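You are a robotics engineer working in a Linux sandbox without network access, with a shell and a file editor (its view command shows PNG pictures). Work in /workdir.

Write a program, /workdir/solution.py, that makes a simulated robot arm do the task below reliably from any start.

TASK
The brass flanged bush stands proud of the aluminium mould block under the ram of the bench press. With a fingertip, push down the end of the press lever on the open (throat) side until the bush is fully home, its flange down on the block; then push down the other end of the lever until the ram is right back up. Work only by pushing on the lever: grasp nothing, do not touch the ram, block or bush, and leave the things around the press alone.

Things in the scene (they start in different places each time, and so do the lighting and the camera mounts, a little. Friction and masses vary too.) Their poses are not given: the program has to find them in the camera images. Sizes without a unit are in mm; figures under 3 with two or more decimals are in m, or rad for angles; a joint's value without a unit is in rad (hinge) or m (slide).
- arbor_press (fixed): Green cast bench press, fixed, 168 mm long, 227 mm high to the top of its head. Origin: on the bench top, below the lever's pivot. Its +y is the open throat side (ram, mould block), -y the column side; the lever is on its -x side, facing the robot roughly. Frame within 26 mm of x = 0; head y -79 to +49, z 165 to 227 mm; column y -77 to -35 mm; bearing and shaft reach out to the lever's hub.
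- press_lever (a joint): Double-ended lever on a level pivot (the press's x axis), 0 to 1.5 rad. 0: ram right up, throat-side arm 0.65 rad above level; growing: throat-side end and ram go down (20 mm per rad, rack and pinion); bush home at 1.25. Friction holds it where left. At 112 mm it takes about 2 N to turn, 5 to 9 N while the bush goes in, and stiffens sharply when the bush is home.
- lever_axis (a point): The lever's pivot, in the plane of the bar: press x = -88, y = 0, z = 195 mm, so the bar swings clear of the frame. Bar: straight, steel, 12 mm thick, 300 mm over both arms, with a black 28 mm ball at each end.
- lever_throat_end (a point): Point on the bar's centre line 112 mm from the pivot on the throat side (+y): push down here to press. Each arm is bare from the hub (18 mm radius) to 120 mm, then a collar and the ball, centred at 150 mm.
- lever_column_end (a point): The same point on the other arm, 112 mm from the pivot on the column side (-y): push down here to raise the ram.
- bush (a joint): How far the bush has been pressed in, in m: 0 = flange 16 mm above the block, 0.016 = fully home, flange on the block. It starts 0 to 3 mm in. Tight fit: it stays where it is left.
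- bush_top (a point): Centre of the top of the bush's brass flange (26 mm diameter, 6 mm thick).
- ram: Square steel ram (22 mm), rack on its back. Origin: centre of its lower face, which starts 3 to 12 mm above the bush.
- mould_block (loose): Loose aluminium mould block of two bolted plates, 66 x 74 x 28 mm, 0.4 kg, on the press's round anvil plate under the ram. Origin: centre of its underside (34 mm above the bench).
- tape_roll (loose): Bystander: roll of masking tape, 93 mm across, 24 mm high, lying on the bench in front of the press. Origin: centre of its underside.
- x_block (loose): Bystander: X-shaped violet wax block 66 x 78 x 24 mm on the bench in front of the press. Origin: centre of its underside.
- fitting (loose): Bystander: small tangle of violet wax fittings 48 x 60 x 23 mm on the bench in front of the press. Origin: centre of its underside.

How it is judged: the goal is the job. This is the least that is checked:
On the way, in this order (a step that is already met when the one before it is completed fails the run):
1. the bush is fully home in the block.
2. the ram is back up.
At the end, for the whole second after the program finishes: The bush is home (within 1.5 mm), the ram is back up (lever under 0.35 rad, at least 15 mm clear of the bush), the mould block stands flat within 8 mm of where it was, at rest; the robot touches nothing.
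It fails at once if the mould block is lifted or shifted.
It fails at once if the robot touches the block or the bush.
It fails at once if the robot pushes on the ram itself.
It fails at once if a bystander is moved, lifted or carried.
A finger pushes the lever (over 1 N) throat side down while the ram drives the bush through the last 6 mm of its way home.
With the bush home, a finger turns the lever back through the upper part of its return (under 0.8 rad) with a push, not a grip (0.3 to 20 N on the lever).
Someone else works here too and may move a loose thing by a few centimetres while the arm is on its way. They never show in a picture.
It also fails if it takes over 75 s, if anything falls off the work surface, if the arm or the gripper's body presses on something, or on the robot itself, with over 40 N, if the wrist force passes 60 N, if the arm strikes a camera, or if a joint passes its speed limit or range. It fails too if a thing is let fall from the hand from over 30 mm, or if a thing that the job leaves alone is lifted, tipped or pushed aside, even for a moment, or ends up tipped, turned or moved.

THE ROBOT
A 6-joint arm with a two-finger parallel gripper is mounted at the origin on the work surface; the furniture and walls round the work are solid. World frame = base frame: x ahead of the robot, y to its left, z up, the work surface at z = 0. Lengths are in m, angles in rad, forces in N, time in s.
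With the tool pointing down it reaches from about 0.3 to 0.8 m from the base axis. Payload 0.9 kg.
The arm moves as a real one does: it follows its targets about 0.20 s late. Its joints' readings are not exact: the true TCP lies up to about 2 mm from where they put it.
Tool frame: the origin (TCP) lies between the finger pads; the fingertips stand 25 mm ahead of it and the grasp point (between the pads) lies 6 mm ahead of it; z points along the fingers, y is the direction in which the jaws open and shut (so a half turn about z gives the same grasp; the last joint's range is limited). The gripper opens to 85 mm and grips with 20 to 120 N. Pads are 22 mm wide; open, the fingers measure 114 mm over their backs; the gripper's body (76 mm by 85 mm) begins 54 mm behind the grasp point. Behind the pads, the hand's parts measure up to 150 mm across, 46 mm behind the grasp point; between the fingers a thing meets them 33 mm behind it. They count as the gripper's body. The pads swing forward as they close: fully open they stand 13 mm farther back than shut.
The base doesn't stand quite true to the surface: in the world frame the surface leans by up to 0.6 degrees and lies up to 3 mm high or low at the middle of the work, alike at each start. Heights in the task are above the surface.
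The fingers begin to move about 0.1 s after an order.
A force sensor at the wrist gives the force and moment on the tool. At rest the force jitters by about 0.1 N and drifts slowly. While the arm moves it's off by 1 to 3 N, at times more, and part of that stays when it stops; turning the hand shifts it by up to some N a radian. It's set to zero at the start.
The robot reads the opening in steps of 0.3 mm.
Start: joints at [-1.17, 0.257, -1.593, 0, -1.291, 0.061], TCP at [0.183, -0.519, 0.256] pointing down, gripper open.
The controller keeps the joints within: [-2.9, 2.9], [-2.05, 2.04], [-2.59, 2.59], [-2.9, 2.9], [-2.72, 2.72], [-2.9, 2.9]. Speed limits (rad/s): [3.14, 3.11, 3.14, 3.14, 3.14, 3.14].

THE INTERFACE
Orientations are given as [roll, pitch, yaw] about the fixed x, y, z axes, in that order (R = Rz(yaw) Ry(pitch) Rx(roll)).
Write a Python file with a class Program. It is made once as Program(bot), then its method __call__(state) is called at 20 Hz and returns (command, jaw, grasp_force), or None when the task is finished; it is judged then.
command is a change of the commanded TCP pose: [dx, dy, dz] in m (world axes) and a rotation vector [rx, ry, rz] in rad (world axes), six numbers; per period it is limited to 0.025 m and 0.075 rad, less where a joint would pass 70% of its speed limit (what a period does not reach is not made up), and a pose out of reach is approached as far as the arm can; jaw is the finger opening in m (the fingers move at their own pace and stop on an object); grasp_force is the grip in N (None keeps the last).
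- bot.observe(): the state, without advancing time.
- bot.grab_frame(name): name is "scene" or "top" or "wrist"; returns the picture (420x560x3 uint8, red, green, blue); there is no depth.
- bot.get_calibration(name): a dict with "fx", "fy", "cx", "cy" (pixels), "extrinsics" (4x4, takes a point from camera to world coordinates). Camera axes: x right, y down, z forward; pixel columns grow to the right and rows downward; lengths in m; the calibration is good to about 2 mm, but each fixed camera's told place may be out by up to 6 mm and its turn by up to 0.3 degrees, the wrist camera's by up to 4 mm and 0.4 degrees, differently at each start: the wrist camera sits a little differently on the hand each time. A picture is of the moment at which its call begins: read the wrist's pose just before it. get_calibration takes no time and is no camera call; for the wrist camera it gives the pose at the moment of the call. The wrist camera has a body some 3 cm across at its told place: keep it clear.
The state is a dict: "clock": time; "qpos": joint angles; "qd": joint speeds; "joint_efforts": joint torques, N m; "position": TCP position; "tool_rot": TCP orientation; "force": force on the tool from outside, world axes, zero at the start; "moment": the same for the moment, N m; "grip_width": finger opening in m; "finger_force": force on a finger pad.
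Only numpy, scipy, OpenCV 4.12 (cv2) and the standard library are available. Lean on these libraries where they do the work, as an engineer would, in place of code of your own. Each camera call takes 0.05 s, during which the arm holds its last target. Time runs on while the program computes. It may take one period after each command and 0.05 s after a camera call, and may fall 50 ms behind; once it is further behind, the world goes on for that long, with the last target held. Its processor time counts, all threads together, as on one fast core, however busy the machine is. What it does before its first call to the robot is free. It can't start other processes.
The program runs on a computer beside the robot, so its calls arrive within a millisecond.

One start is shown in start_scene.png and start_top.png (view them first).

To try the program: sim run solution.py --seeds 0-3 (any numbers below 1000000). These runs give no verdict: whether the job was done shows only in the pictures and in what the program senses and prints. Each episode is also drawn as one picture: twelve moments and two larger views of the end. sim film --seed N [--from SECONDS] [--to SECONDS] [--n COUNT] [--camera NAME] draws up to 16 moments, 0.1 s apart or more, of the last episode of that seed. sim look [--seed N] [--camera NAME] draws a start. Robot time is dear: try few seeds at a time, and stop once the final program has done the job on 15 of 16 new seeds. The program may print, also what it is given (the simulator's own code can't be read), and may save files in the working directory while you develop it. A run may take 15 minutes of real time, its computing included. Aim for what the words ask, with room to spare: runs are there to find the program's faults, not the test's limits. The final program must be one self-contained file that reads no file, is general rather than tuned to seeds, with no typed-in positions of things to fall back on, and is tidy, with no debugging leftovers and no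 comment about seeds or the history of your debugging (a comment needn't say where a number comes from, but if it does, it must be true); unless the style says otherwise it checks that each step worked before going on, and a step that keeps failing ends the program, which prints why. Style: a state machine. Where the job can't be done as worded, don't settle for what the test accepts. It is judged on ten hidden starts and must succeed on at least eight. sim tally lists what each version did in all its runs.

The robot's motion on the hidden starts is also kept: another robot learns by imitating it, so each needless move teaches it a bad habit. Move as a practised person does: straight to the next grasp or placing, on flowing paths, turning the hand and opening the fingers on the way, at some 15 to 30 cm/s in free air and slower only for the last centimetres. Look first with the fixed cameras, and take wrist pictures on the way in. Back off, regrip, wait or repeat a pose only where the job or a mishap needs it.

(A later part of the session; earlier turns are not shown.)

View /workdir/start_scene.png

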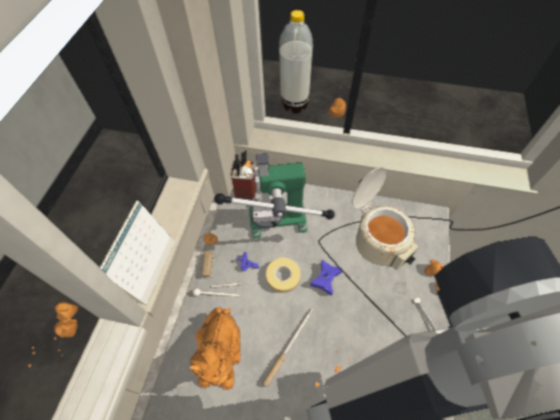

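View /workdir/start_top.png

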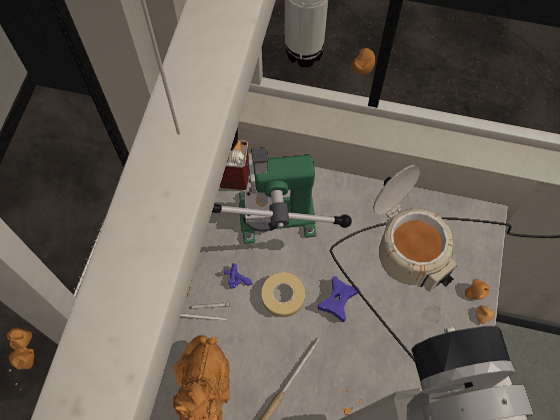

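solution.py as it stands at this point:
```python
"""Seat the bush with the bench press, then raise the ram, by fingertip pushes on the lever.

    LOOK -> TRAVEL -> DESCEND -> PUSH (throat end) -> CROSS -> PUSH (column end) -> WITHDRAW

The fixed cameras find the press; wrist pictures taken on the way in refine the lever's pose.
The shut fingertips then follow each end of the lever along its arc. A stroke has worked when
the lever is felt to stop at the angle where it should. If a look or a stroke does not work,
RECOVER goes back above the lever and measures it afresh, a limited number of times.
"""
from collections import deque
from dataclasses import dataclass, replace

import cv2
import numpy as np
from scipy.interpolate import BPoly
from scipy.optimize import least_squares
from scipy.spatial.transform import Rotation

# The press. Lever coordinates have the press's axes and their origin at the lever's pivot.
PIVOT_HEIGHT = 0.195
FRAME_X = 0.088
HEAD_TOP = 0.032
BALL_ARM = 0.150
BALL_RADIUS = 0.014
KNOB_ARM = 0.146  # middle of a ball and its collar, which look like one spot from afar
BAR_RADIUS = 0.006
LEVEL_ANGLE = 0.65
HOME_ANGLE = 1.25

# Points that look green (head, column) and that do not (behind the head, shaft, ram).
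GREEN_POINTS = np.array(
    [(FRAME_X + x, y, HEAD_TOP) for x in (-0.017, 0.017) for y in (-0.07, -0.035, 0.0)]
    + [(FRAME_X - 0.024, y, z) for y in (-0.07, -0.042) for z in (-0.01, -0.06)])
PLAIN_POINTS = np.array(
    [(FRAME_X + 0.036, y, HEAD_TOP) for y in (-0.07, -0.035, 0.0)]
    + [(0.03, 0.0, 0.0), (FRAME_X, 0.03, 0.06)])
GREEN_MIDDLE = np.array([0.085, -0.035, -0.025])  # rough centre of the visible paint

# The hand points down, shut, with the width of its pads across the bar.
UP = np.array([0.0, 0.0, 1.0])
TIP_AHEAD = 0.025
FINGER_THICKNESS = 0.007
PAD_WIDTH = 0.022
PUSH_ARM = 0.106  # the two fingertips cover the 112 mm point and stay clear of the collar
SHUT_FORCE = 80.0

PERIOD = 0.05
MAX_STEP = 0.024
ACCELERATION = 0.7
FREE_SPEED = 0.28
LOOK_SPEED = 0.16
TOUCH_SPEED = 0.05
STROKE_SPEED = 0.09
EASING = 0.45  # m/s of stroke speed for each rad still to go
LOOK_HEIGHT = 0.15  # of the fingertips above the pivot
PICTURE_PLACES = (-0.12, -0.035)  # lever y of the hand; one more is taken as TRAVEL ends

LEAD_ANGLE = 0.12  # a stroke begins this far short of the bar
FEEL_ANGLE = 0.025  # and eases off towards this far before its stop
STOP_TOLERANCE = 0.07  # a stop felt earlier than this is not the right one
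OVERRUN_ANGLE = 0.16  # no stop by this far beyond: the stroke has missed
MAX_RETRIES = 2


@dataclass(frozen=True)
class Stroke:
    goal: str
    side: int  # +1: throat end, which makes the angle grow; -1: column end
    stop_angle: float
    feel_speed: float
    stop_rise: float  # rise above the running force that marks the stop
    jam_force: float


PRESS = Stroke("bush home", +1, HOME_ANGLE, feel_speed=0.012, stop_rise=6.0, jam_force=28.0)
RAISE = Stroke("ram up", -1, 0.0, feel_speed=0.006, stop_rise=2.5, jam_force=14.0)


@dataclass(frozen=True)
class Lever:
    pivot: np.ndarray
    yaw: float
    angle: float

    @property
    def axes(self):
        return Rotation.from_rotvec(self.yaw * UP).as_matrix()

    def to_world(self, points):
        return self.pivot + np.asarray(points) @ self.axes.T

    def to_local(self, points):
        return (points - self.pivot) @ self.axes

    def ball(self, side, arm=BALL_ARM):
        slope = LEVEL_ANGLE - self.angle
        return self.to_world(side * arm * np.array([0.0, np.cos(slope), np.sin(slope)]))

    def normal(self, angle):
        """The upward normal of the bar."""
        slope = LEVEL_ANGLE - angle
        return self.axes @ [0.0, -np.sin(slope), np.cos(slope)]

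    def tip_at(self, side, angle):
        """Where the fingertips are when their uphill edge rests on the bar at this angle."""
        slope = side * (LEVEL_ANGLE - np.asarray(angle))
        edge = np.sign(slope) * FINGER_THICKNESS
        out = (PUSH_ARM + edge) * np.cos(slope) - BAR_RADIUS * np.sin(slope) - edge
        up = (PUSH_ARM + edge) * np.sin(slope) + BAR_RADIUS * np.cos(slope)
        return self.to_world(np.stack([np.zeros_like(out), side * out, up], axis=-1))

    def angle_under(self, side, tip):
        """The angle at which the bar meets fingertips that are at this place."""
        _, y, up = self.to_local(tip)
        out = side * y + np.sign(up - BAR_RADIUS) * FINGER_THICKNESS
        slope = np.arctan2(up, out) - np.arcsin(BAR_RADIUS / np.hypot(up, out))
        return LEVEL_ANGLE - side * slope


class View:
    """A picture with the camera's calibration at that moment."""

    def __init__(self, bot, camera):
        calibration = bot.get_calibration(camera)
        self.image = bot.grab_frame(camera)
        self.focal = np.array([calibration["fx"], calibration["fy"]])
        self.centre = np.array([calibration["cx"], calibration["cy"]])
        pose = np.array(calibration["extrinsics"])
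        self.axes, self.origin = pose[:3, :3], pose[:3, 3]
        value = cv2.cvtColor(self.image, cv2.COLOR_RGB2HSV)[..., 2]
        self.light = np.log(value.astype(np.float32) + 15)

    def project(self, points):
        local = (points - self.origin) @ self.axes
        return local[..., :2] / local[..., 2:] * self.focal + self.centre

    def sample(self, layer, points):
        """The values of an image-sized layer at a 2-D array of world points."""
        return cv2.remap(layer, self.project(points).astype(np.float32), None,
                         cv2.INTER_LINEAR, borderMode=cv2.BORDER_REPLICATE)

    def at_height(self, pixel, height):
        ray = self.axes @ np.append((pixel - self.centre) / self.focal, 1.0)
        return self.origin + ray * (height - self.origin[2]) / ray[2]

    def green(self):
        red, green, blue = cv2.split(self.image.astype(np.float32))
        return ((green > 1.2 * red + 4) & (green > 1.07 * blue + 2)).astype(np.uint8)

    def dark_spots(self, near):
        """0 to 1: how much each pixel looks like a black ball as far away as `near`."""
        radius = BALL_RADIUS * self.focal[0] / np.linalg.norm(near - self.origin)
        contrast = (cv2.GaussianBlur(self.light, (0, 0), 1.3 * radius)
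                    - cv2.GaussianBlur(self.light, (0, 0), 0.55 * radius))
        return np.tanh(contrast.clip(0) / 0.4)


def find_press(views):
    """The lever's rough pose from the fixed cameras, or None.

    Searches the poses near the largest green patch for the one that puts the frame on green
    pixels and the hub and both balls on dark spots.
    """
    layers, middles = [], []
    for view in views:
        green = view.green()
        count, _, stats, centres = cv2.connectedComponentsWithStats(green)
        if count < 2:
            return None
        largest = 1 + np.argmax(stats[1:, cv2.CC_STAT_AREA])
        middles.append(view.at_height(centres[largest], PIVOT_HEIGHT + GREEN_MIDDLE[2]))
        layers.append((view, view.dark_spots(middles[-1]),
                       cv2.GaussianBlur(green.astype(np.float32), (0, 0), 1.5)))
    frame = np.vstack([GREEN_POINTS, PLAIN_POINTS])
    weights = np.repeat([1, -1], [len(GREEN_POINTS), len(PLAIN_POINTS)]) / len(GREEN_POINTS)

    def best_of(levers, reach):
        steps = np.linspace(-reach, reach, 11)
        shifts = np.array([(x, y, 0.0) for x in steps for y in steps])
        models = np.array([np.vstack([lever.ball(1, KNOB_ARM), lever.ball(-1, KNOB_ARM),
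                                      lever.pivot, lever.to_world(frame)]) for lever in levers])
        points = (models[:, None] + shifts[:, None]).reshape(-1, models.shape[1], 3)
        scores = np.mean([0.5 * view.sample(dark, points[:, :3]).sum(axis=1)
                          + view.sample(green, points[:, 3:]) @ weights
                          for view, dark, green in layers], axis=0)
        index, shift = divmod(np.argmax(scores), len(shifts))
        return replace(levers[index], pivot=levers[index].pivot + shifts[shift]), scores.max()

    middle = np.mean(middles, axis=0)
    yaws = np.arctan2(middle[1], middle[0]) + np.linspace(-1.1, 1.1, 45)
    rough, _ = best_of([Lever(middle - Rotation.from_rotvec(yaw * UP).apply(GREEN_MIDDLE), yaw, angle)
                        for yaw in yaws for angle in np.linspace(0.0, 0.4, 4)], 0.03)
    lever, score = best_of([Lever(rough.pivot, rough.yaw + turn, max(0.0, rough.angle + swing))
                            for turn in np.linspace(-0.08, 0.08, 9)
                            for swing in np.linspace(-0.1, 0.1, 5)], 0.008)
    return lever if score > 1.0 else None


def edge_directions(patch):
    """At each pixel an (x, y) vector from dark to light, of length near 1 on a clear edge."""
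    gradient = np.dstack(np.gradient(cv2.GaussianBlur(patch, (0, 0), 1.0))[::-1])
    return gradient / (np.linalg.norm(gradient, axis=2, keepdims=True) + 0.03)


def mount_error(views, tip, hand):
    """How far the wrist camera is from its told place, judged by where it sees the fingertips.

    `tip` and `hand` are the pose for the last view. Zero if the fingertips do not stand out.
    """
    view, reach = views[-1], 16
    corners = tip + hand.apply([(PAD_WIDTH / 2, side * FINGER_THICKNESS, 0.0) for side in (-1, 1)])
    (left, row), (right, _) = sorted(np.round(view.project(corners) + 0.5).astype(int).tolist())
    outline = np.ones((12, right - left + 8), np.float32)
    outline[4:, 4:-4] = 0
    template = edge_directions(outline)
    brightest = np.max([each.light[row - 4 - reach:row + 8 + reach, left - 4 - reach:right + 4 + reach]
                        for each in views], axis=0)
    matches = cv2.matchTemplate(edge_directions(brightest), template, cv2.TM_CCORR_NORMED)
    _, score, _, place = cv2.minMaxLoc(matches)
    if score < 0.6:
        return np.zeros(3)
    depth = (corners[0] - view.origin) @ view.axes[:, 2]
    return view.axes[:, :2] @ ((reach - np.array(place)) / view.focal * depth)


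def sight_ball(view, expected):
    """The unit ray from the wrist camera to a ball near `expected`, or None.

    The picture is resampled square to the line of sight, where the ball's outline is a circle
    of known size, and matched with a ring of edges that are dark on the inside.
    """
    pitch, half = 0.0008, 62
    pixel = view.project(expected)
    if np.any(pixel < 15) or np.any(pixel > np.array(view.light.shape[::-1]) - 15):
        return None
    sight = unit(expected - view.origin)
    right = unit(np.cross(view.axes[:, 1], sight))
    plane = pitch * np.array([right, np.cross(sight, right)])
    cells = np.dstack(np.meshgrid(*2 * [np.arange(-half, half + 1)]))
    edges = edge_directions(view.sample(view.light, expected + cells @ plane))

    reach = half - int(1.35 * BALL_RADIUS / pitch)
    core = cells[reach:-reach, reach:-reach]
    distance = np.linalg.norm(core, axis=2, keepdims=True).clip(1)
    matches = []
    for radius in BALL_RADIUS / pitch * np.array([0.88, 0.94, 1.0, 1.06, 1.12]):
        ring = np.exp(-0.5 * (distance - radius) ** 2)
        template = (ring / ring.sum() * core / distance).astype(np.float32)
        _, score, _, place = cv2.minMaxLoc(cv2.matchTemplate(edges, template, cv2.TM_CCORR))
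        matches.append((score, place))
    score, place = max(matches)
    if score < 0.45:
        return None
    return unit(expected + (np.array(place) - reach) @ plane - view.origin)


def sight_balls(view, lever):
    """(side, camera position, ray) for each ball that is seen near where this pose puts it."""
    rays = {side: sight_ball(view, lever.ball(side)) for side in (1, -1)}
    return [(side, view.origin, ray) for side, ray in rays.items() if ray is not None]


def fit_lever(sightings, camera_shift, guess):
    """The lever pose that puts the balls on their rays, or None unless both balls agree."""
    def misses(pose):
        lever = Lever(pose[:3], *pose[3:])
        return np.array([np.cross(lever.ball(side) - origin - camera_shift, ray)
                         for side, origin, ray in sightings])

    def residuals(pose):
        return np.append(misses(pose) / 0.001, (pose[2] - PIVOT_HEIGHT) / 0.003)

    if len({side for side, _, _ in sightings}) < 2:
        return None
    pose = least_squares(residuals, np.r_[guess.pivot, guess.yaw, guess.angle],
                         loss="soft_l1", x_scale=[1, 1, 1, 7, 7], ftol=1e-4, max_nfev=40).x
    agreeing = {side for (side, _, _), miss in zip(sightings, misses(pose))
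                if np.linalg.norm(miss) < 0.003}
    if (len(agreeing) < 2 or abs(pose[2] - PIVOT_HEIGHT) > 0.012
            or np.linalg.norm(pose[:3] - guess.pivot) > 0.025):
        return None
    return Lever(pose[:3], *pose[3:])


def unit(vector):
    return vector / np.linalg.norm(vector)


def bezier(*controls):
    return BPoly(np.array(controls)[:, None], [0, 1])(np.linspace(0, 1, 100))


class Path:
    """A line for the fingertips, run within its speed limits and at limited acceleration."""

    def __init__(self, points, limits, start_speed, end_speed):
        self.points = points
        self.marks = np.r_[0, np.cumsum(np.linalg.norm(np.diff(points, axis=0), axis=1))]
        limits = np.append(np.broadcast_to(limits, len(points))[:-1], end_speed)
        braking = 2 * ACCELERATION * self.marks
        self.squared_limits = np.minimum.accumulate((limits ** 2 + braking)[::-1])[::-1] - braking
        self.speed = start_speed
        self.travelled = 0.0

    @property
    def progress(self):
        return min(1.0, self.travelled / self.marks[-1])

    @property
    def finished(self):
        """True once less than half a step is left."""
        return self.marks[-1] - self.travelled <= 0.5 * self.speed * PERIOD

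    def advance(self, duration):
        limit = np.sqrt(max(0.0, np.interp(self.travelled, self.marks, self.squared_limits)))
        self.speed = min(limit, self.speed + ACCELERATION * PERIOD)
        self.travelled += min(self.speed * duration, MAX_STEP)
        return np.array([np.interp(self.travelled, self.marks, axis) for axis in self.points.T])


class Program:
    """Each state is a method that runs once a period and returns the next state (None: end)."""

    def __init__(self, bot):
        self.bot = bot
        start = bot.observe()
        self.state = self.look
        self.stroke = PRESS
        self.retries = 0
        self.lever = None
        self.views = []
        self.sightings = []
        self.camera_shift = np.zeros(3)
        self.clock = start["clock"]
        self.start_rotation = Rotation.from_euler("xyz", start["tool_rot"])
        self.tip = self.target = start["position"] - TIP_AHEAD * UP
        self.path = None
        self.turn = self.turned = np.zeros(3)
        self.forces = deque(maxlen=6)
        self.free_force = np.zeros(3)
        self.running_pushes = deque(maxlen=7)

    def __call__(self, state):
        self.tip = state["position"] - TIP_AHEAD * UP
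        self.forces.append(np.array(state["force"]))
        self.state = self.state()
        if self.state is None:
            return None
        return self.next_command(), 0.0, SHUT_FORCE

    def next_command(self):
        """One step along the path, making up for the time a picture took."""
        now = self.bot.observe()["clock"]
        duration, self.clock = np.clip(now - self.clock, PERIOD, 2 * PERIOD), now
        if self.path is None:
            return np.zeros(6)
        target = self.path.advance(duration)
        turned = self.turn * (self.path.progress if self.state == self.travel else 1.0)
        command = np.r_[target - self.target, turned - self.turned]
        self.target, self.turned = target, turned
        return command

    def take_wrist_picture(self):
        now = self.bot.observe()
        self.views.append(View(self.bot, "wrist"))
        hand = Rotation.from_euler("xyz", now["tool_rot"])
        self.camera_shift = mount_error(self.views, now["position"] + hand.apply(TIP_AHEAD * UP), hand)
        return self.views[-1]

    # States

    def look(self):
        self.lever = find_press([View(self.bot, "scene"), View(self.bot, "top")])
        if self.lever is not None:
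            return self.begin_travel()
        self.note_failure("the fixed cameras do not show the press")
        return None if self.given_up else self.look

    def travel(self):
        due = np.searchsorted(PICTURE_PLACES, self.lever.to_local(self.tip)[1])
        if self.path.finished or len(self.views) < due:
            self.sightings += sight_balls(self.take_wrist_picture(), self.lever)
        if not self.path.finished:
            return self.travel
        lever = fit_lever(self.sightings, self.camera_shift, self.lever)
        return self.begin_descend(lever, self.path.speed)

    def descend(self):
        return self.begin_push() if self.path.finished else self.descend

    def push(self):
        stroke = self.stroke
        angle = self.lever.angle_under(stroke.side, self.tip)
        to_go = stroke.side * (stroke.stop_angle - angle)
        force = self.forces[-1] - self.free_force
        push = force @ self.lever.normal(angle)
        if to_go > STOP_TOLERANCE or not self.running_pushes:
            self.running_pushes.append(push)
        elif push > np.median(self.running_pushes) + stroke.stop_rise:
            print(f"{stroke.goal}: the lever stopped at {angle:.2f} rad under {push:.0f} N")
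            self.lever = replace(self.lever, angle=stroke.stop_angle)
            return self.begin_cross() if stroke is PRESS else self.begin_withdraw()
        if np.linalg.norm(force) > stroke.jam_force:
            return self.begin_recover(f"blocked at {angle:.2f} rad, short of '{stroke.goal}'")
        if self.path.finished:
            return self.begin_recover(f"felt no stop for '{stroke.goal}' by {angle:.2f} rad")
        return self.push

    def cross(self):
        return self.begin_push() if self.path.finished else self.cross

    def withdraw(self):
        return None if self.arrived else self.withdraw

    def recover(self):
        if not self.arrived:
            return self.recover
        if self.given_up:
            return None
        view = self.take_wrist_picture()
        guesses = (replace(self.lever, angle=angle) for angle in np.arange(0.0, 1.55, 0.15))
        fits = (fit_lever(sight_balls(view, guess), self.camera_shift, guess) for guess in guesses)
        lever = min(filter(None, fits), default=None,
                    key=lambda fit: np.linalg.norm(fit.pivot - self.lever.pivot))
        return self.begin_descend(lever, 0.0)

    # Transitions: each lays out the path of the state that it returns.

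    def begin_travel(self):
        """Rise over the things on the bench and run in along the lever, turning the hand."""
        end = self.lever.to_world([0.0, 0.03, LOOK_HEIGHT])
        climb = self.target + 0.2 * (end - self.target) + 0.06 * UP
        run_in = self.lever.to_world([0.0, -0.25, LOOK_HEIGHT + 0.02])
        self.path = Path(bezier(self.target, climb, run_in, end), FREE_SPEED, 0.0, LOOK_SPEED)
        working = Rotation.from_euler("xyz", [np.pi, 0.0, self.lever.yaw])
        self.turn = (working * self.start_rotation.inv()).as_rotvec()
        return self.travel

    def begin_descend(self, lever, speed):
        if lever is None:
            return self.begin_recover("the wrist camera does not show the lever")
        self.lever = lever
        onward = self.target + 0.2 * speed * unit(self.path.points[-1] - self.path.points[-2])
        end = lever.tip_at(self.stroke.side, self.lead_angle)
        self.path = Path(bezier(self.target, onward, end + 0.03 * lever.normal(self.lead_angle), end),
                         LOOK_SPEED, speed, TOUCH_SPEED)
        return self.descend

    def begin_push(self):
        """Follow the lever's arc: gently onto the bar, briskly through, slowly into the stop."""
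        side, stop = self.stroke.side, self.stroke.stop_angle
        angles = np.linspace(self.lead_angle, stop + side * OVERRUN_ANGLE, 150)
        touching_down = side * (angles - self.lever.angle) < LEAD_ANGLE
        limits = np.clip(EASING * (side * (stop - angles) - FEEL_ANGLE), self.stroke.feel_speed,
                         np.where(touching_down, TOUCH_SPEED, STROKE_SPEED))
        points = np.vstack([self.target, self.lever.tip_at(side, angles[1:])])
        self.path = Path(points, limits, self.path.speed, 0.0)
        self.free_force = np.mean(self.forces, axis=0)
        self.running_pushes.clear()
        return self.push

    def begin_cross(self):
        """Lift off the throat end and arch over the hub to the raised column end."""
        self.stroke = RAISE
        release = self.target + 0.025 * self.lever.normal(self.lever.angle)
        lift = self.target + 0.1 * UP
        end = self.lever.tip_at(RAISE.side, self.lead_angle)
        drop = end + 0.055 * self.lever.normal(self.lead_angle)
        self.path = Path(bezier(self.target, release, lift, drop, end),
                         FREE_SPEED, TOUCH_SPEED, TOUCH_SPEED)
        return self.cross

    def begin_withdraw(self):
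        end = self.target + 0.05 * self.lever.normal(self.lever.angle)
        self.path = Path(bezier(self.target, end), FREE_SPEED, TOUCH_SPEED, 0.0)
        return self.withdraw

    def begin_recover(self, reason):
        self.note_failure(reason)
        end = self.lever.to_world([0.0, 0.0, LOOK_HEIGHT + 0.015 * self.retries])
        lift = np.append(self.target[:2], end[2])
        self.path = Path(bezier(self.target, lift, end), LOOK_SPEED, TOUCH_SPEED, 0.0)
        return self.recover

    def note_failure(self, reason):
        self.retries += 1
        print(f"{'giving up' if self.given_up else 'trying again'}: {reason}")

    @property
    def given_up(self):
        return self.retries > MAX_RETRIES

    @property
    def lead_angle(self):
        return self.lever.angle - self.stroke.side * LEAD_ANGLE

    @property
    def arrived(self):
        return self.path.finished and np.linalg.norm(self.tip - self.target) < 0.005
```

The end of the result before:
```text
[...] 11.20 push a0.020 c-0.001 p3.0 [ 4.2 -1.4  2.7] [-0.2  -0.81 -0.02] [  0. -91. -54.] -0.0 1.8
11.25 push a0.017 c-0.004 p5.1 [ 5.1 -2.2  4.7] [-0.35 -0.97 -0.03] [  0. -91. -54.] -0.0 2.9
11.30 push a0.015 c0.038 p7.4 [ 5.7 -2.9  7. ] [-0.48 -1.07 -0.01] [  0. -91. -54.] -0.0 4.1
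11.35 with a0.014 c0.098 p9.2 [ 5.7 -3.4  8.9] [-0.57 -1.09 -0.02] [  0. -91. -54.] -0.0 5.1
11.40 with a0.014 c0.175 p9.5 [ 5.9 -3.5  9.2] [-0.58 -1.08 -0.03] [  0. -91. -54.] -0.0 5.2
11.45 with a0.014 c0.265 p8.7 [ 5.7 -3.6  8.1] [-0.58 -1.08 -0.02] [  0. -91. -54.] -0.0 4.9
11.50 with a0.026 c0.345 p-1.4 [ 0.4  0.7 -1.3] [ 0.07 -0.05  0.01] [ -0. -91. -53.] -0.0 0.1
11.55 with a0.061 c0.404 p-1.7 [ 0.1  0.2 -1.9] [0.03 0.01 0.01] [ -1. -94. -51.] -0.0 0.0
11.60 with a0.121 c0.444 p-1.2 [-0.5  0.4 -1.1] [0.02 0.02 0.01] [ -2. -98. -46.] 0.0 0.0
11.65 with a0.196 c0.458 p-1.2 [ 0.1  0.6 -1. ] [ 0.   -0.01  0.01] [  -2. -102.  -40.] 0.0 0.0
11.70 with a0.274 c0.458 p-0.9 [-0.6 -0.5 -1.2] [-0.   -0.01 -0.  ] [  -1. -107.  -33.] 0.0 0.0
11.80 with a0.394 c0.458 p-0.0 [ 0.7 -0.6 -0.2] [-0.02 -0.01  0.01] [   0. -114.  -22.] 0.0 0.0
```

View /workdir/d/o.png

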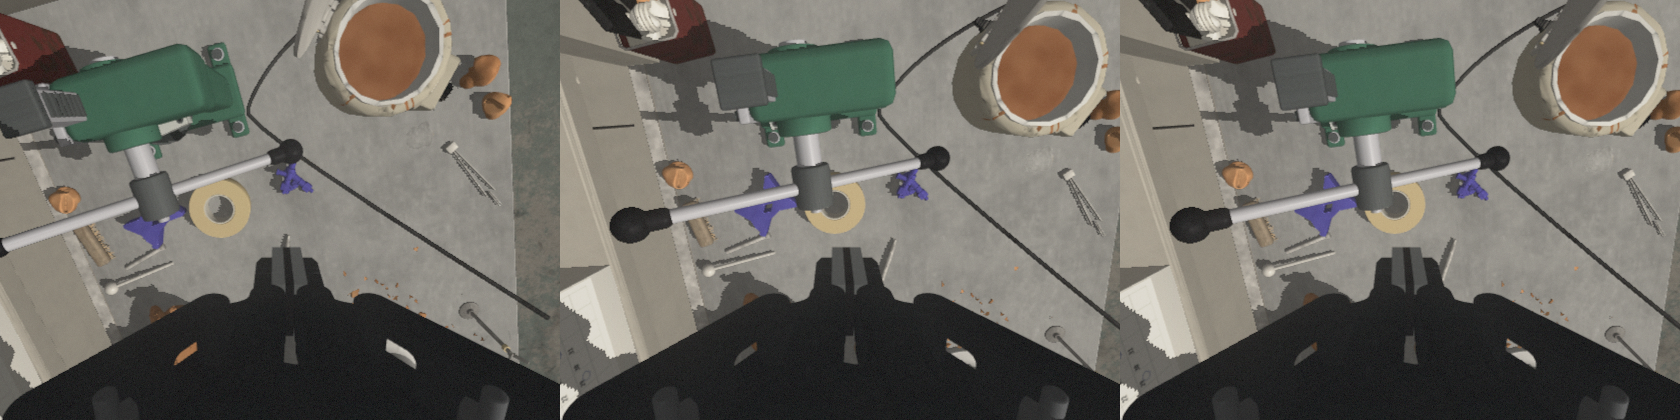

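```bash
cd /workdir; python3 - <<'E'
s=open('solution.py').read()
def rep(a,b):
    global s
    assert s.count(a)==1,a
    s=s.replace(a,b)
rep("(-0.12, -0.035)","(-0.13, -0.045)")
rep("[0.0, 0.03, LOOK_HEIGHT]","[0.0, 0.04, LOOK_HEIGHT]")
rep("OVERRUN_ANGLE = 0.16  # no stop by this far beyond: the stroke has missed","OVERRUN_ANGLE = 0.2  # this far past the bar or the stop without feeling it, a stroke has missed")
rep("    stop_rise: float ","    running_force: float  # taken as the least that it takes to keep the lever turning\n    stop_rise: float ")
rep(" feel_speed=0.012, stop_rise","\n               feel_speed=0.015, running_force=8.0, stop_rise")
rep(" feel_speed=0.006, stop_rise","\n               feel_speed=0.006, running_force=2.0, stop_rise")
rep("push > np.median(self.running_pushes) +","push > max(np.median(self.running_pushes), stroke.running_force) +")
rep("        self.free_force = np.zeros(3)\n","        self.pad_forces = deque(maxlen=4)\n        self.free_force = np.zeros(3)\n")
rep("        self.state = self.state()\n","        self.pad_forces.append(state[\"finger_force\"])\n        self.state = self.state()\n")
rep("""        if self.path.finished:
            return self.begin_recover(f"felt""","""        past_bar = stroke.side * (angle - self.lever.angle) > OVERRUN_ANGLE
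        if past_bar and max(self.pad_forces) < 0.1 and push < 1.5:
            return self.begin_recover("the fingertips are not on the lever")
        if self.path.finished:
            return self.begin_recover(f"felt""")
open('solution.py','w').write(s)
E
cat solution.py logtail.py > dev.py; cp dev.py fault.py; cat >> fault.py <<'E'
_Q=Program
class Program(_Q):
    def begin_descend(s,lever,speed):
        if s.retries==0:
            if s.id==46281: lever=replace(lever,pivot=lever.to_world([-0.024,0,0]))
            else: lever=None
        return super().begin_descend(lever,speed)
    def begin_cross(s):
        if s.id==46281: return super().begin_cross()
        s.lever=replace(s.lever,pivot=s.lever.to_world([-0.02,0,0]))
        return super().begin_cross()
E
sim run fault.py --seeds 17-18
```

```text
seed 17: ran (19.03 s, 0.43 s of it while the program computed)
  peaks (forces smoothed over 0.04 s; joint_speed as a share of its limit): {'wrist_N': 20.01, 'joint_speed': 0.21}
  printed:
    0.00 travel [0.4622 0.1754 0.195 ] 0.281 0.217
    trying again: the wrist camera does not show the lever
    3.25 recover
    3.80 descend [0.4673 0.1728 0.195 ] 0.295 0.256
    bush home: the lever stopped at 1.29 rad under 15 N
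    trying again: the fingertips are not on the lever
    10.84 recover
    12.79 descend [0.4701 0.1704 0.1989] 0.284 0.665
    ram up: the lever stopped at -0.02 rad under 7 N
    17.73 None
    id 47197 shift [ 0.5  1.  -0.1] seen [(-1, 12.6), (1, 30.5), (-1, 31.2), (1, 26.6), (-1, 36.0)] peaks [20.3, 8.7]
seed 18: ran (16.62 s, 0.23 s of it while the program computed)
  peaks (forces smoothed over 0.04 s; joint_speed as a share of its limit): {'wrist_N': 20.2, 'joint_speed': 0.25}
  printed:
    0.00 travel [0.4633 0.2648 0.195 ] -0.295 0.05
    3.50 descend [0.4488 0.2792 0.1947] -0.337 0.154
    trying again: the fingertips are not on the lever
    5.25 recover
    6.90 descend [0.4715 0.273  0.195 ] -0.33 0.391
    bush home: the lever stopped at 1.30 rad under 16 N
    ram up: the lever stopped at 0.03 rad under 8 N
    15.32 None
    id 46281 shift [ 4.5  2.6 -1.4] seen [(-1, 13.8), (1, 11.5), (-1, 19.9), (1, 9.7), (-1, 21.2)] peaks [20.4, 11.4]
seed 17 drawn, picture: /workdir/pics/film_33_17.png
seed 18 drawn, picture: /workdir/pics/film_33_18.png
2 run
```

```bash
cd /workdir; sed -n '15,82p;285,400p' solution.py; sim run solution.py --seeds 1000-1007
```

```text
from scipy.interpolate import BPoly
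from scipy.optimize import least_squares
from scipy.spatial.transform import Rotation

# The press. Lever coordinates have the press's axes and their origin at the lever's pivot.
PIVOT_HEIGHT = 0.195
FRAME_X = 0.088
HEAD_TOP = 0.032
BALL_ARM = 0.150
BALL_RADIUS = 0.014
KNOB_ARM = 0.146  # middle of a ball and its collar, which look like one spot from afar
BAR_RADIUS = 0.006
LEVEL_ANGLE = 0.65
HOME_ANGLE = 1.25

# Points that look green (head, column) and that do not (behind the head, shaft, ram).
GREEN_POINTS = np.array(
    [(FRAME_X + x, y, HEAD_TOP) for x in (-0.017, 0.017) for y in (-0.07, -0.035, 0.0)]
    + [(FRAME_X - 0.024, y, z) for y in (-0.07, -0.042) for z in (-0.01, -0.06)])
PLAIN_POINTS = np.array(
    [(FRAME_X + 0.036, y, HEAD_TOP) for y in (-0.07, -0.035, 0.0)]
    + [(0.03, 0.0, 0.0), (FRAME_X, 0.03, 0.06)])
GREEN_MIDDLE = np.array([0.085, -0.035, -0.025])  # rough centre of the visible paint

# The hand points down, shut, with the width of its pads across the bar.
UP = np.array([0.0, 0.0, 1.0])
TIP_AHEAD = 0.025
FINGER_THICKNESS = 0.007
PAD_WIDTH = 0.022
PUSH_ARM = 0.106  # the two fingertips cover the 112 mm point and stay clear of the collar
SHUT_FORCE = 80.0

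PERIOD = 0.05
MAX_STEP = 0.024
ACCELERATION = 0.7
FREE_SPEED = 0.28
LOOK_SPEED = 0.16
TOUCH_SPEED = 0.05
STROKE_SPEED = 0.09
EASING = 0.45  # m/s of stroke speed for each rad still to go
LOOK_HEIGHT = 0.15  # of the fingertips above the pivot
PICTURE_PLACES = (-0.13, -0.045)  # lever y of the hand; one more is taken as TRAVEL ends

LEAD_ANGLE = 0.12  # a stroke begins this far short of the bar
FEEL_ANGLE = 0.025  # and eases off towards this far before its stop
STOP_TOLERANCE = 0.07  # a stop felt earlier than this is not the right one
OVERRUN_ANGLE = 0.2  # this far past the bar or the stop without feeling it, a stroke has missed
MAX_RETRIES = 2


@dataclass(frozen=True)
class Stroke:
    goal: str
    side: int  # +1: throat end, which makes the angle grow; -1: column end
    stop_angle: float
    feel_speed: float
    running_force: float  # taken as the least that it takes to keep the lever turning
    stop_rise: float  # rise above the running force that marks the stop
    jam_force: float


PRESS = Stroke("bush home", +1, HOME_ANGLE,
               feel_speed=0.015, running_force=8.0, stop_rise=6.0, jam_force=28.0)
RAISE = Stroke("ram up", -1, 0.0,
               feel_speed=0.006, running_force=2.0, stop_rise=2.5, jam_force=14.0)


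@dataclass(frozen=True)
    return Lever(pose[:3], *pose[3:])


def unit(vector):
    return vector / np.linalg.norm(vector)


def bezier(*controls):
    return BPoly(np.array(controls)[:, None], [0, 1])(np.linspace(0, 1, 100))


class Path:
    """A line for the fingertips, run within its speed limits and at limited acceleration."""

    def __init__(self, points, limits, start_speed, end_speed):
        self.points = points
        self.marks = np.r_[0, np.cumsum(np.linalg.norm(np.diff(points, axis=0), axis=1))]
        limits = np.append(np.broadcast_to(limits, len(points))[:-1], end_speed)
        braking = 2 * ACCELERATION * self.marks
        self.squared_limits = np.minimum.accumulate((limits ** 2 + braking)[::-1])[::-1] - braking
        self.speed = start_speed
        self.travelled = 0.0

    @property
    def progress(self):
        return min(1.0, self.travelled / self.marks[-1])

    @property
    def finished(self):
        """True once less than half a step is left."""
        return self.marks[-1] - self.travelled <= 0.5 * self.speed * PERIOD

    def advance(self, duration):
        limit = np.sqrt(max(0.0, np.interp(self.travelled, self.marks, self.squared_limits)))
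        self.speed = min(limit, self.speed + ACCELERATION * PERIOD)
        self.travelled += min(self.speed * duration, MAX_STEP)
        return np.array([np.interp(self.travelled, self.marks, axis) for axis in self.points.T])


class Program:
    """Each state is a method that runs once a period and returns the next state (None: end)."""

    def __init__(self, bot):
        self.bot = bot
        start = bot.observe()
        self.state = self.look
        self.stroke = PRESS
        self.retries = 0
        self.lever = None
        self.views = []
        self.sightings = []
        self.camera_shift = np.zeros(3)
        self.clock = start["clock"]
        self.start_rotation = Rotation.from_euler("xyz", start["tool_rot"])
        self.tip = self.target = start["position"] - TIP_AHEAD * UP
        self.path = None
        self.turn = self.turned = np.zeros(3)
        self.forces = deque(maxlen=6)
        self.pad_forces = deque(maxlen=4)
        self.free_force = np.zeros(3)
        self.running_pushes = deque(maxlen=7)

    def __call__(self, state):
        self.tip = state["position"] - TIP_AHEAD * UP
        self.forces.append(np.array(state["force"]))
        self.pad_forces.append(state["finger_force"])
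        self.state = self.state()
        if self.state is None:
            return None
        return self.next_command(), 0.0, SHUT_FORCE

    def next_command(self):
        """One step along the path, making up for the time a picture took."""
        now = self.bot.observe()["clock"]
        duration, self.clock = np.clip(now - self.clock, PERIOD, 2 * PERIOD), now
        if self.path is None:
            return np.zeros(6)
        target = self.path.advance(duration)
        turned = self.turn * (self.path.progress if self.state == self.travel else 1.0)
        command = np.r_[target - self.target, turned - self.turned]
        self.target, self.turned = target, turned
        return command

    def take_wrist_picture(self):
        now = self.bot.observe()
        self.views.append(View(self.bot, "wrist"))
        hand = Rotation.from_euler("xyz", now["tool_rot"])
        self.camera_shift = mount_error(self.views, now["position"] + hand.apply(TIP_AHEAD * UP), hand)
        return self.views[-1]

    # States

    def look(self):
        self.lever = find_press([View(self.bot, "scene"), View(self.bot, "top")])
        if self.lever is not None:
            return self.begin_travel()
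        self.note_failure("the fixed cameras do not show the press")
        return None if self.given_up else self.look

    def travel(self):
        due = np.searchsorted(PICTURE_PLACES, self.lever.to_local(self.tip)[1])
        if self.path.finished or len(self.views) < due:
            self.sightings += sight_balls(self.take_wrist_picture(), self.lever)
        if not self.path.finished:
            return self.travel
        lever = fit_lever(self.sightings, self.camera_shift, self.lever)
        return self.begin_descend(lever, self.path.speed)

    def descend(self):
        return self.begin_push() if self.path.finished else self.descend

    def push(self):
        stroke = self.stroke
        angle = self.lever.angle_under(stroke.side, self.tip)
        to_go = stroke.side * (stroke.stop_angle - angle)
        force = self.forces[-1] - self.free_force
seed 1000: ran (13.31 s, 0.06 s of it while the program computed)
  peaks (forces smoothed over 0.04 s; joint_speed as a share of its limit): {'wrist_N': 18.07, 'joint_speed': 0.24}
  printed:
    bush home: the lever stopped at 1.30 rad under 15 N
    ram up: the lever stopped at -0.00 rad under 6 N
seed 1001: ran (12.35 s)
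  peaks (forces smoothed over 0.04 s; joint_speed as a share of its limit): {'wrist_N': 20.6, 'joint_speed': 0.2}
  printed:
    bush home: the lever stopped at 1.29 rad under 15 N
    ram up: the lever stopped at 0.03 rad under 6 N
seed 1002: ran (12.57 s, 0.07 s of it while the program computed)
  peaks (forces smoothed over 0.04 s; joint_speed as a share of its limit): {'wrist_N': 19.76, 'joint_speed': 0.23}
  printed:
    bush home: the lever stopped at 1.30 rad under 16 N
    ram up: the lever stopped at 0.03 rad under 6 N
seed 1003: ran (12.9 s, 0.05 s of it while the program computed)
  peaks (forces smoothed over 0.04 s; joint_speed as a share of its limit): {'wrist_N': 19.18, 'joint_speed': 0.22}
  printed:
    bush home: the lever stopped at 1.29 rad under 17 N
    ram up: the lever stopped at 0.00 rad under 7 N
seed 1004: ran (13.0 s)
  peaks (forces smoothed over 0.04 s; joint_speed as a share of its limit): {'wrist_N': 18.66, 'joint_speed': 0.24}
  printed:
    bush home: the lever stopped at 1.30 rad under 15 N
    ram up: the lever stopped at 0.00 rad under 7 N
seed 1005: ran (12.4 s)
  peaks (forces smoothed over 0.04 s; joint_speed as a share of its limit): {'wrist_N': 21.35, 'joint_speed': 0.23}
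  printed:
    bush home: the lever stopped at 1.29 rad under 15 N
    ram up: the lever stopped at 0.04 rad under 7 N
seed 1006: ran (13.05 s)
  peaks (forces smoothed over 0.04 s; joint_speed as a share of its limit): {'wrist_N': 20.38, 'joint_speed': 0.24}
  printed:
    bush home: the lever stopped at 1.27 rad under 15 N
    ram up: the lever stopped at -0.01 rad under 7 N
seed 1007: ran (13.45 s, 0.05 s of it while the program computed)
  peaks (forces smoothed over 0.04 s; joint_speed as a share of its limit): {'wrist_N': 17.95, 'joint_speed': 0.25}
  printed:
    bush home: the lever stopped at 1.30 rad under 15 N
    ram up: the lever stopped at -0.01 rad under 6 N
seed 1000 drawn, picture: /workdir/pics/film_41_1000.png
seed 1001 drawn, picture: /workdir/pics/film_41_1001.png
seed 1002 drawn, picture: /workdir/pics/film_41_1002.png
seed 1003 drawn, picture: /workdir/pics/film_41_1003.png
seed 1004 drawn, picture: /workdir/pics/film_41_1004.png
seed 1005 drawn, picture: /workdir/pics/film_41_1005.png
seed 1006 drawn, picture: /workdir/pics/film_41_1006.png
seed 1007 drawn, picture: /workdir/pics/film_41_1007.png
8 run
```

```bash
cd /workdir; sim run solution.py --seeds 1008-1015 | grep -v drawn; sim run dev.py --seeds 1005-1005; sim tally; python3 - <<'E'
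import cv2,glob,numpy as np
t=[]
for s in range(1000,1016):
    im=cv2.imread(sorted(glob.glob('pics/film_*_%d.png'%s))[0])
    t.append(cv2.resize(im[675:],(660,250),interpolation=cv2.INTER_AREA))
t+=[t[0]*0]*2
cv2.imwrite('d/o.png',np.vstack([np.hstack(t[i:i+3]) for i in range(0,18,3)]))
E
```

View /workdir/d/o.png

```text
seed 1008: ran (13.01 s, 0.06 s of it while the program computed)
  peaks (forces smoothed over 0.04 s; joint_speed as a share of its limit): {'wrist_N': 17.52, 'joint_speed': 0.21}
  printed:
    bush home: the lever stopped at 1.30 rad under 15 N
    ram up: the lever stopped at 0.01 rad under 7 N
seed 1009: ran (12.96 s, 0.06 s of it while the program computed)
  peaks (forces smoothed over 0.04 s; joint_speed as a share of its limit): {'wrist_N': 20.51, 'joint_speed': 0.24}
  printed:
    bush home: the lever stopped at 1.29 rad under 15 N
    ram up: the lever stopped at 0.01 rad under 7 N
seed 1010: ran (12.8 s)
  peaks (forces smoothed over 0.04 s; joint_speed as a share of its limit): {'wrist_N': 18.05, 'joint_speed': 0.21}
  printed:
    bush home: the lever stopped at 1.28 rad under 14 N
    ram up: the lever stopped at 0.01 rad under 6 N
seed 1011: ran (13.11 s, 0.06 s of it while the program computed)
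  peaks (forces smoothed over 0.04 s; joint_speed as a share of its limit): {'wrist_N': 22.07, 'joint_speed': 0.25}
  printed:
    bush home: the lever stopped at 1.27 rad under 16 N
    ram up: the lever stopped at -0.01 rad under 8 N
seed 1012: ran (13.15 s)
  peaks (forces smoothed over 0.04 s; joint_speed as a share of its limit): {'wrist_N': 17.54, 'joint_speed': 0.22}
  printed:
    bush home: the lever stopped at 1.30 rad under 15 N
    ram up: the lever stopped at -0.01 rad under 6 N
seed 1013: ran (13.81 s, 0.16 s of it while the program computed)
  peaks (forces smoothed over 0.04 s; joint_speed as a share of its limit): {'wrist_N': 18.63, 'joint_speed': 0.22}
  printed:
    trying again: the wrist camera does not show the lever
    bush home: the lever stopped at 1.28 rad under 15 N
    ram up: the lever stopped at 0.02 rad under 5 N
seed 1014: ran (12.76 s, 0.06 s of it while the program computed)
  peaks (forces smoothed over 0.04 s; joint_speed as a share of its limit): {'wrist_N': 18.73, 'joint_speed': 0.21}
  printed:
    bush home: the lever stopped at 1.31 rad under 16 N
    ram up: the lever stopped at 0.02 rad under 7 N
seed 1015: ran (13.35 s)
  peaks (forces smoothed over 0.04 s; joint_speed as a share of its limit): {'wrist_N': 19.57, 'joint_speed': 0.25}
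  printed:
    bush home: the lever stopped at 1.27 rad under 15 N
    ram up: the lever stopped at -0.02 rad under 6 N
8 run
seed 1005: ran (12.4 s)
  peaks (forces smoothed over 0.04 s; joint_speed as a share of its limit): {'wrist_N': 21.35, 'joint_speed': 0.23}
  printed:
    0.00 travel [0.442 0.241 0.195] 0.125 0.183
    3.40 descend [0.449  0.2548 0.1936] 0.118 0.247
    bush home: the lever stopped at 1.29 rad under 15 N
    ram up: the lever stopped at 0.04 rad under 7 N
    11.10 None
    id 57994 shift [-0.3  2.   0.1] seen [(-1, 1.0), (1, 0.3), (-1, 0.3), (1, 0.7), (-1, 0.3)] peaks [21.6, 9.1]
seed 1005 drawn, picture: /workdir/pics/film_50_1005.png
1 run
version 1, probe.py: 12 runs, on seeds 0-11; peak wrist force 0 N, highest fall 0 mm, largest shift of a thing to be left alone 0 mm
version 2, probe.py: 12 runs, on seeds 12-23; peak wrist force 0 N, highest fall 0 mm, largest shift of a thing to be left alone 0 mm
version 3, fly.py: 2 runs, on seeds 18-19; peak wrist force 1 N, highest fall 0 mm, largest shift of a thing to be left alone 0 mm
version 4, dev.py: 1 runs, on seeds 18; peak wrist force 22 N, highest fall 0 mm, largest shift of a thing to be left alone 0 mm
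version 5, dev.py: 4 runs, on seeds 17-20; peak wrist force 21 N, highest fall 0 mm, largest shift of a thing to be left alone 0 mm
version 6, fault.py: 2 runs, on seeds 17-18; peak wrist force 20 N, highest fall 0 mm, largest shift of a thing to be left alone 0 mm
version 7, solution.py as it stands: 16 runs, on seeds 1000-1015; peak wrist force 22 N, highest fall 0 mm, largest shift of a thing to be left alone 0 mm
version 8, dev.py: 1 runs, on seeds 1005; peak wrist force 21 N, highest fall 0 mm, largest shift of a thing to be left alone 0 mm
```

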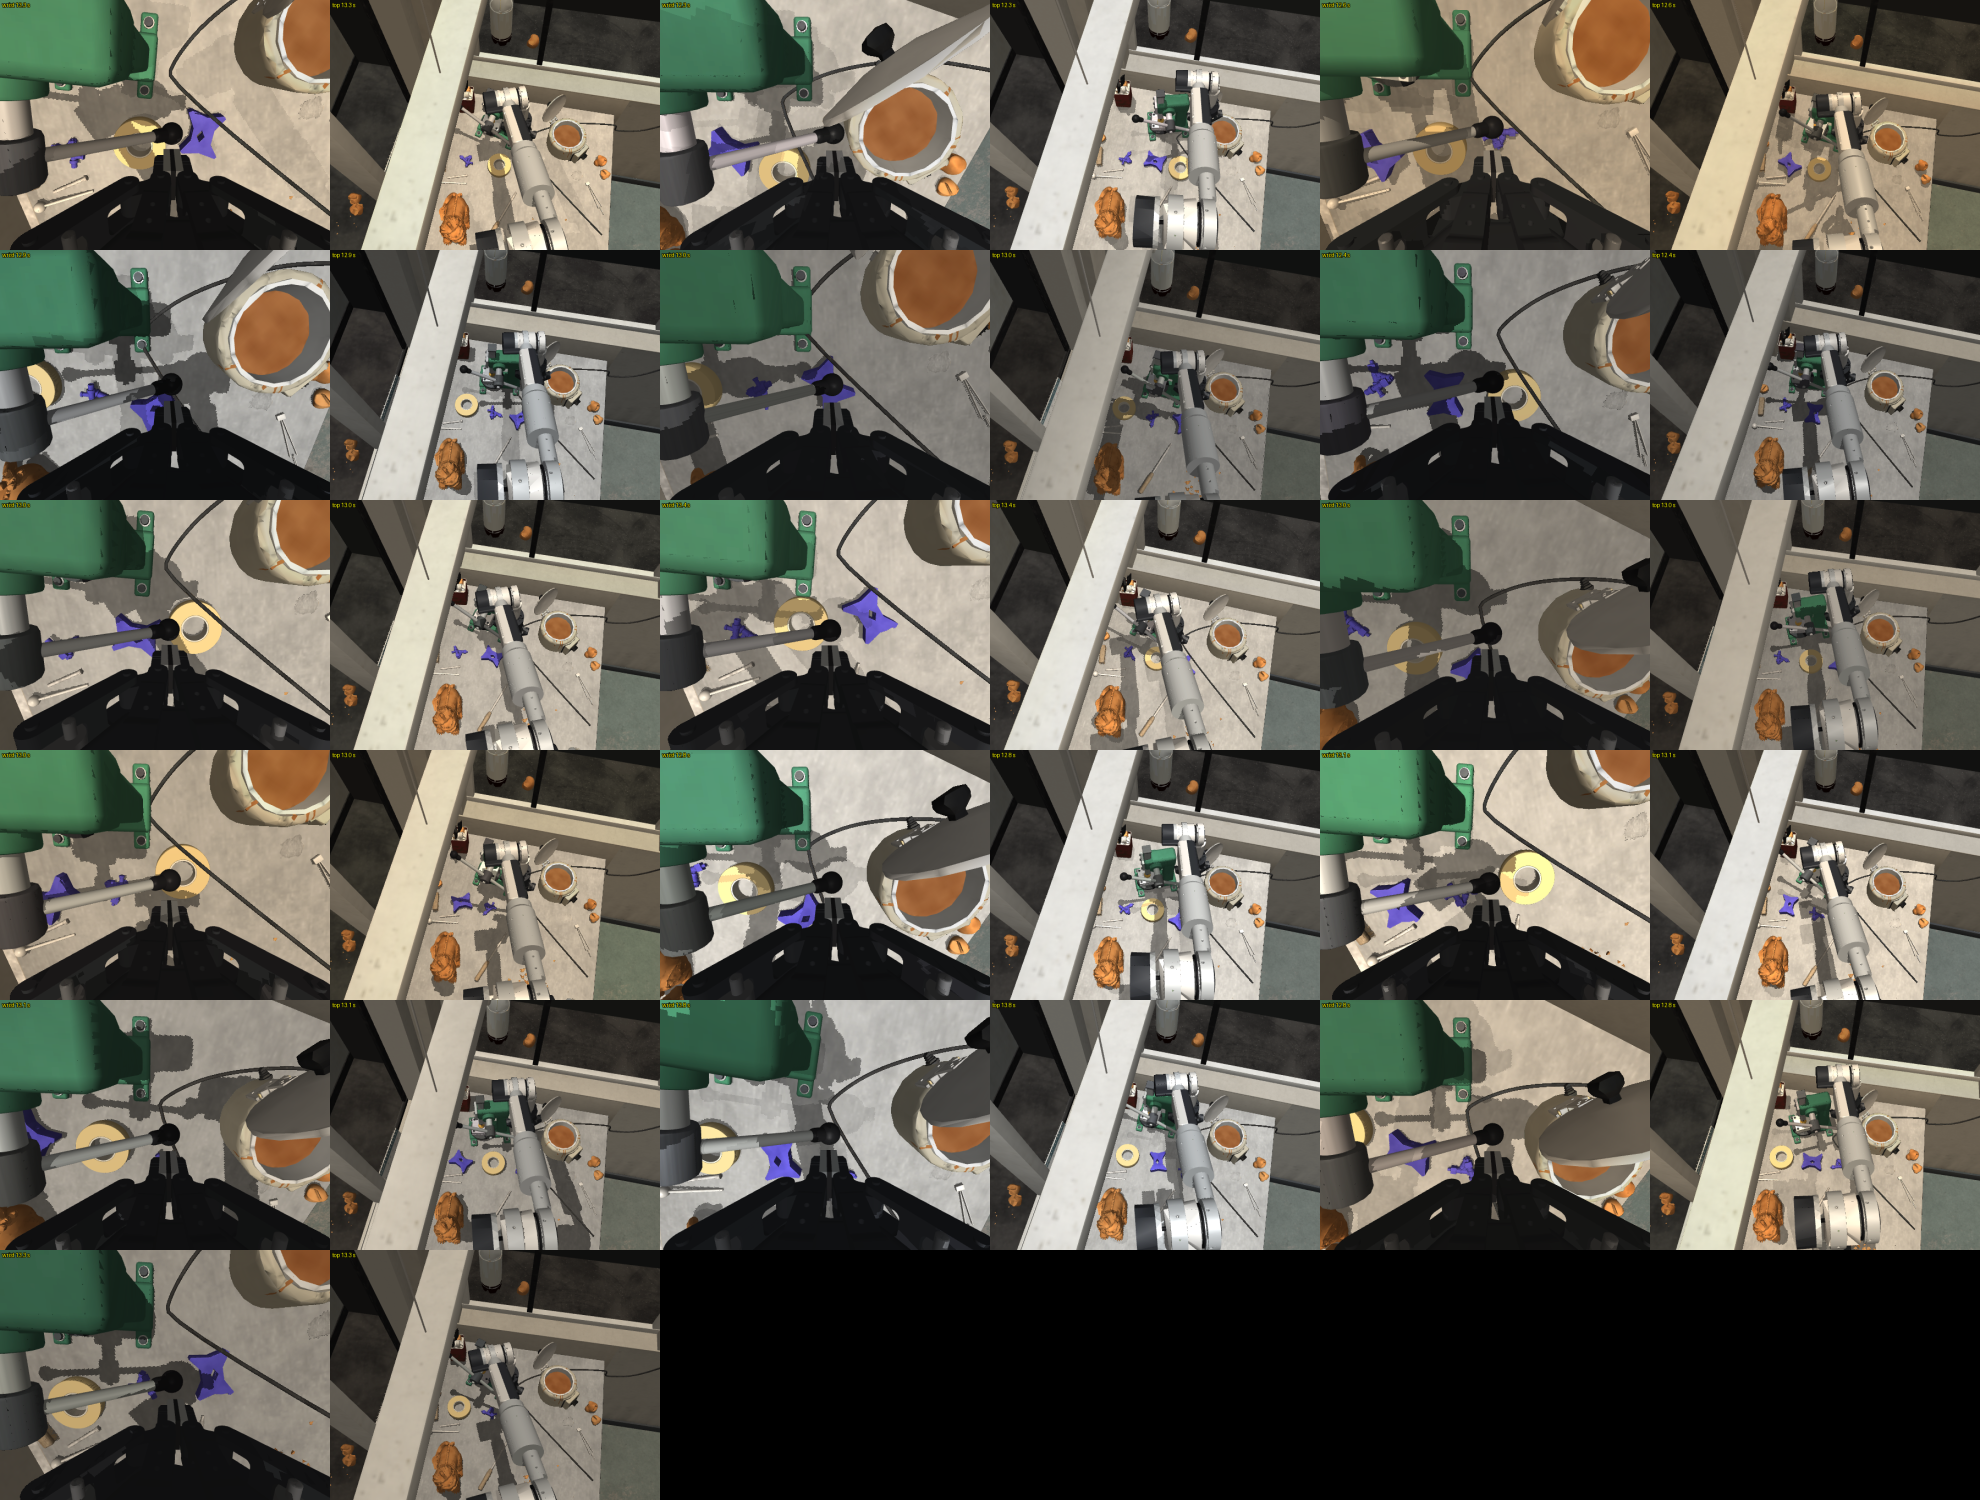

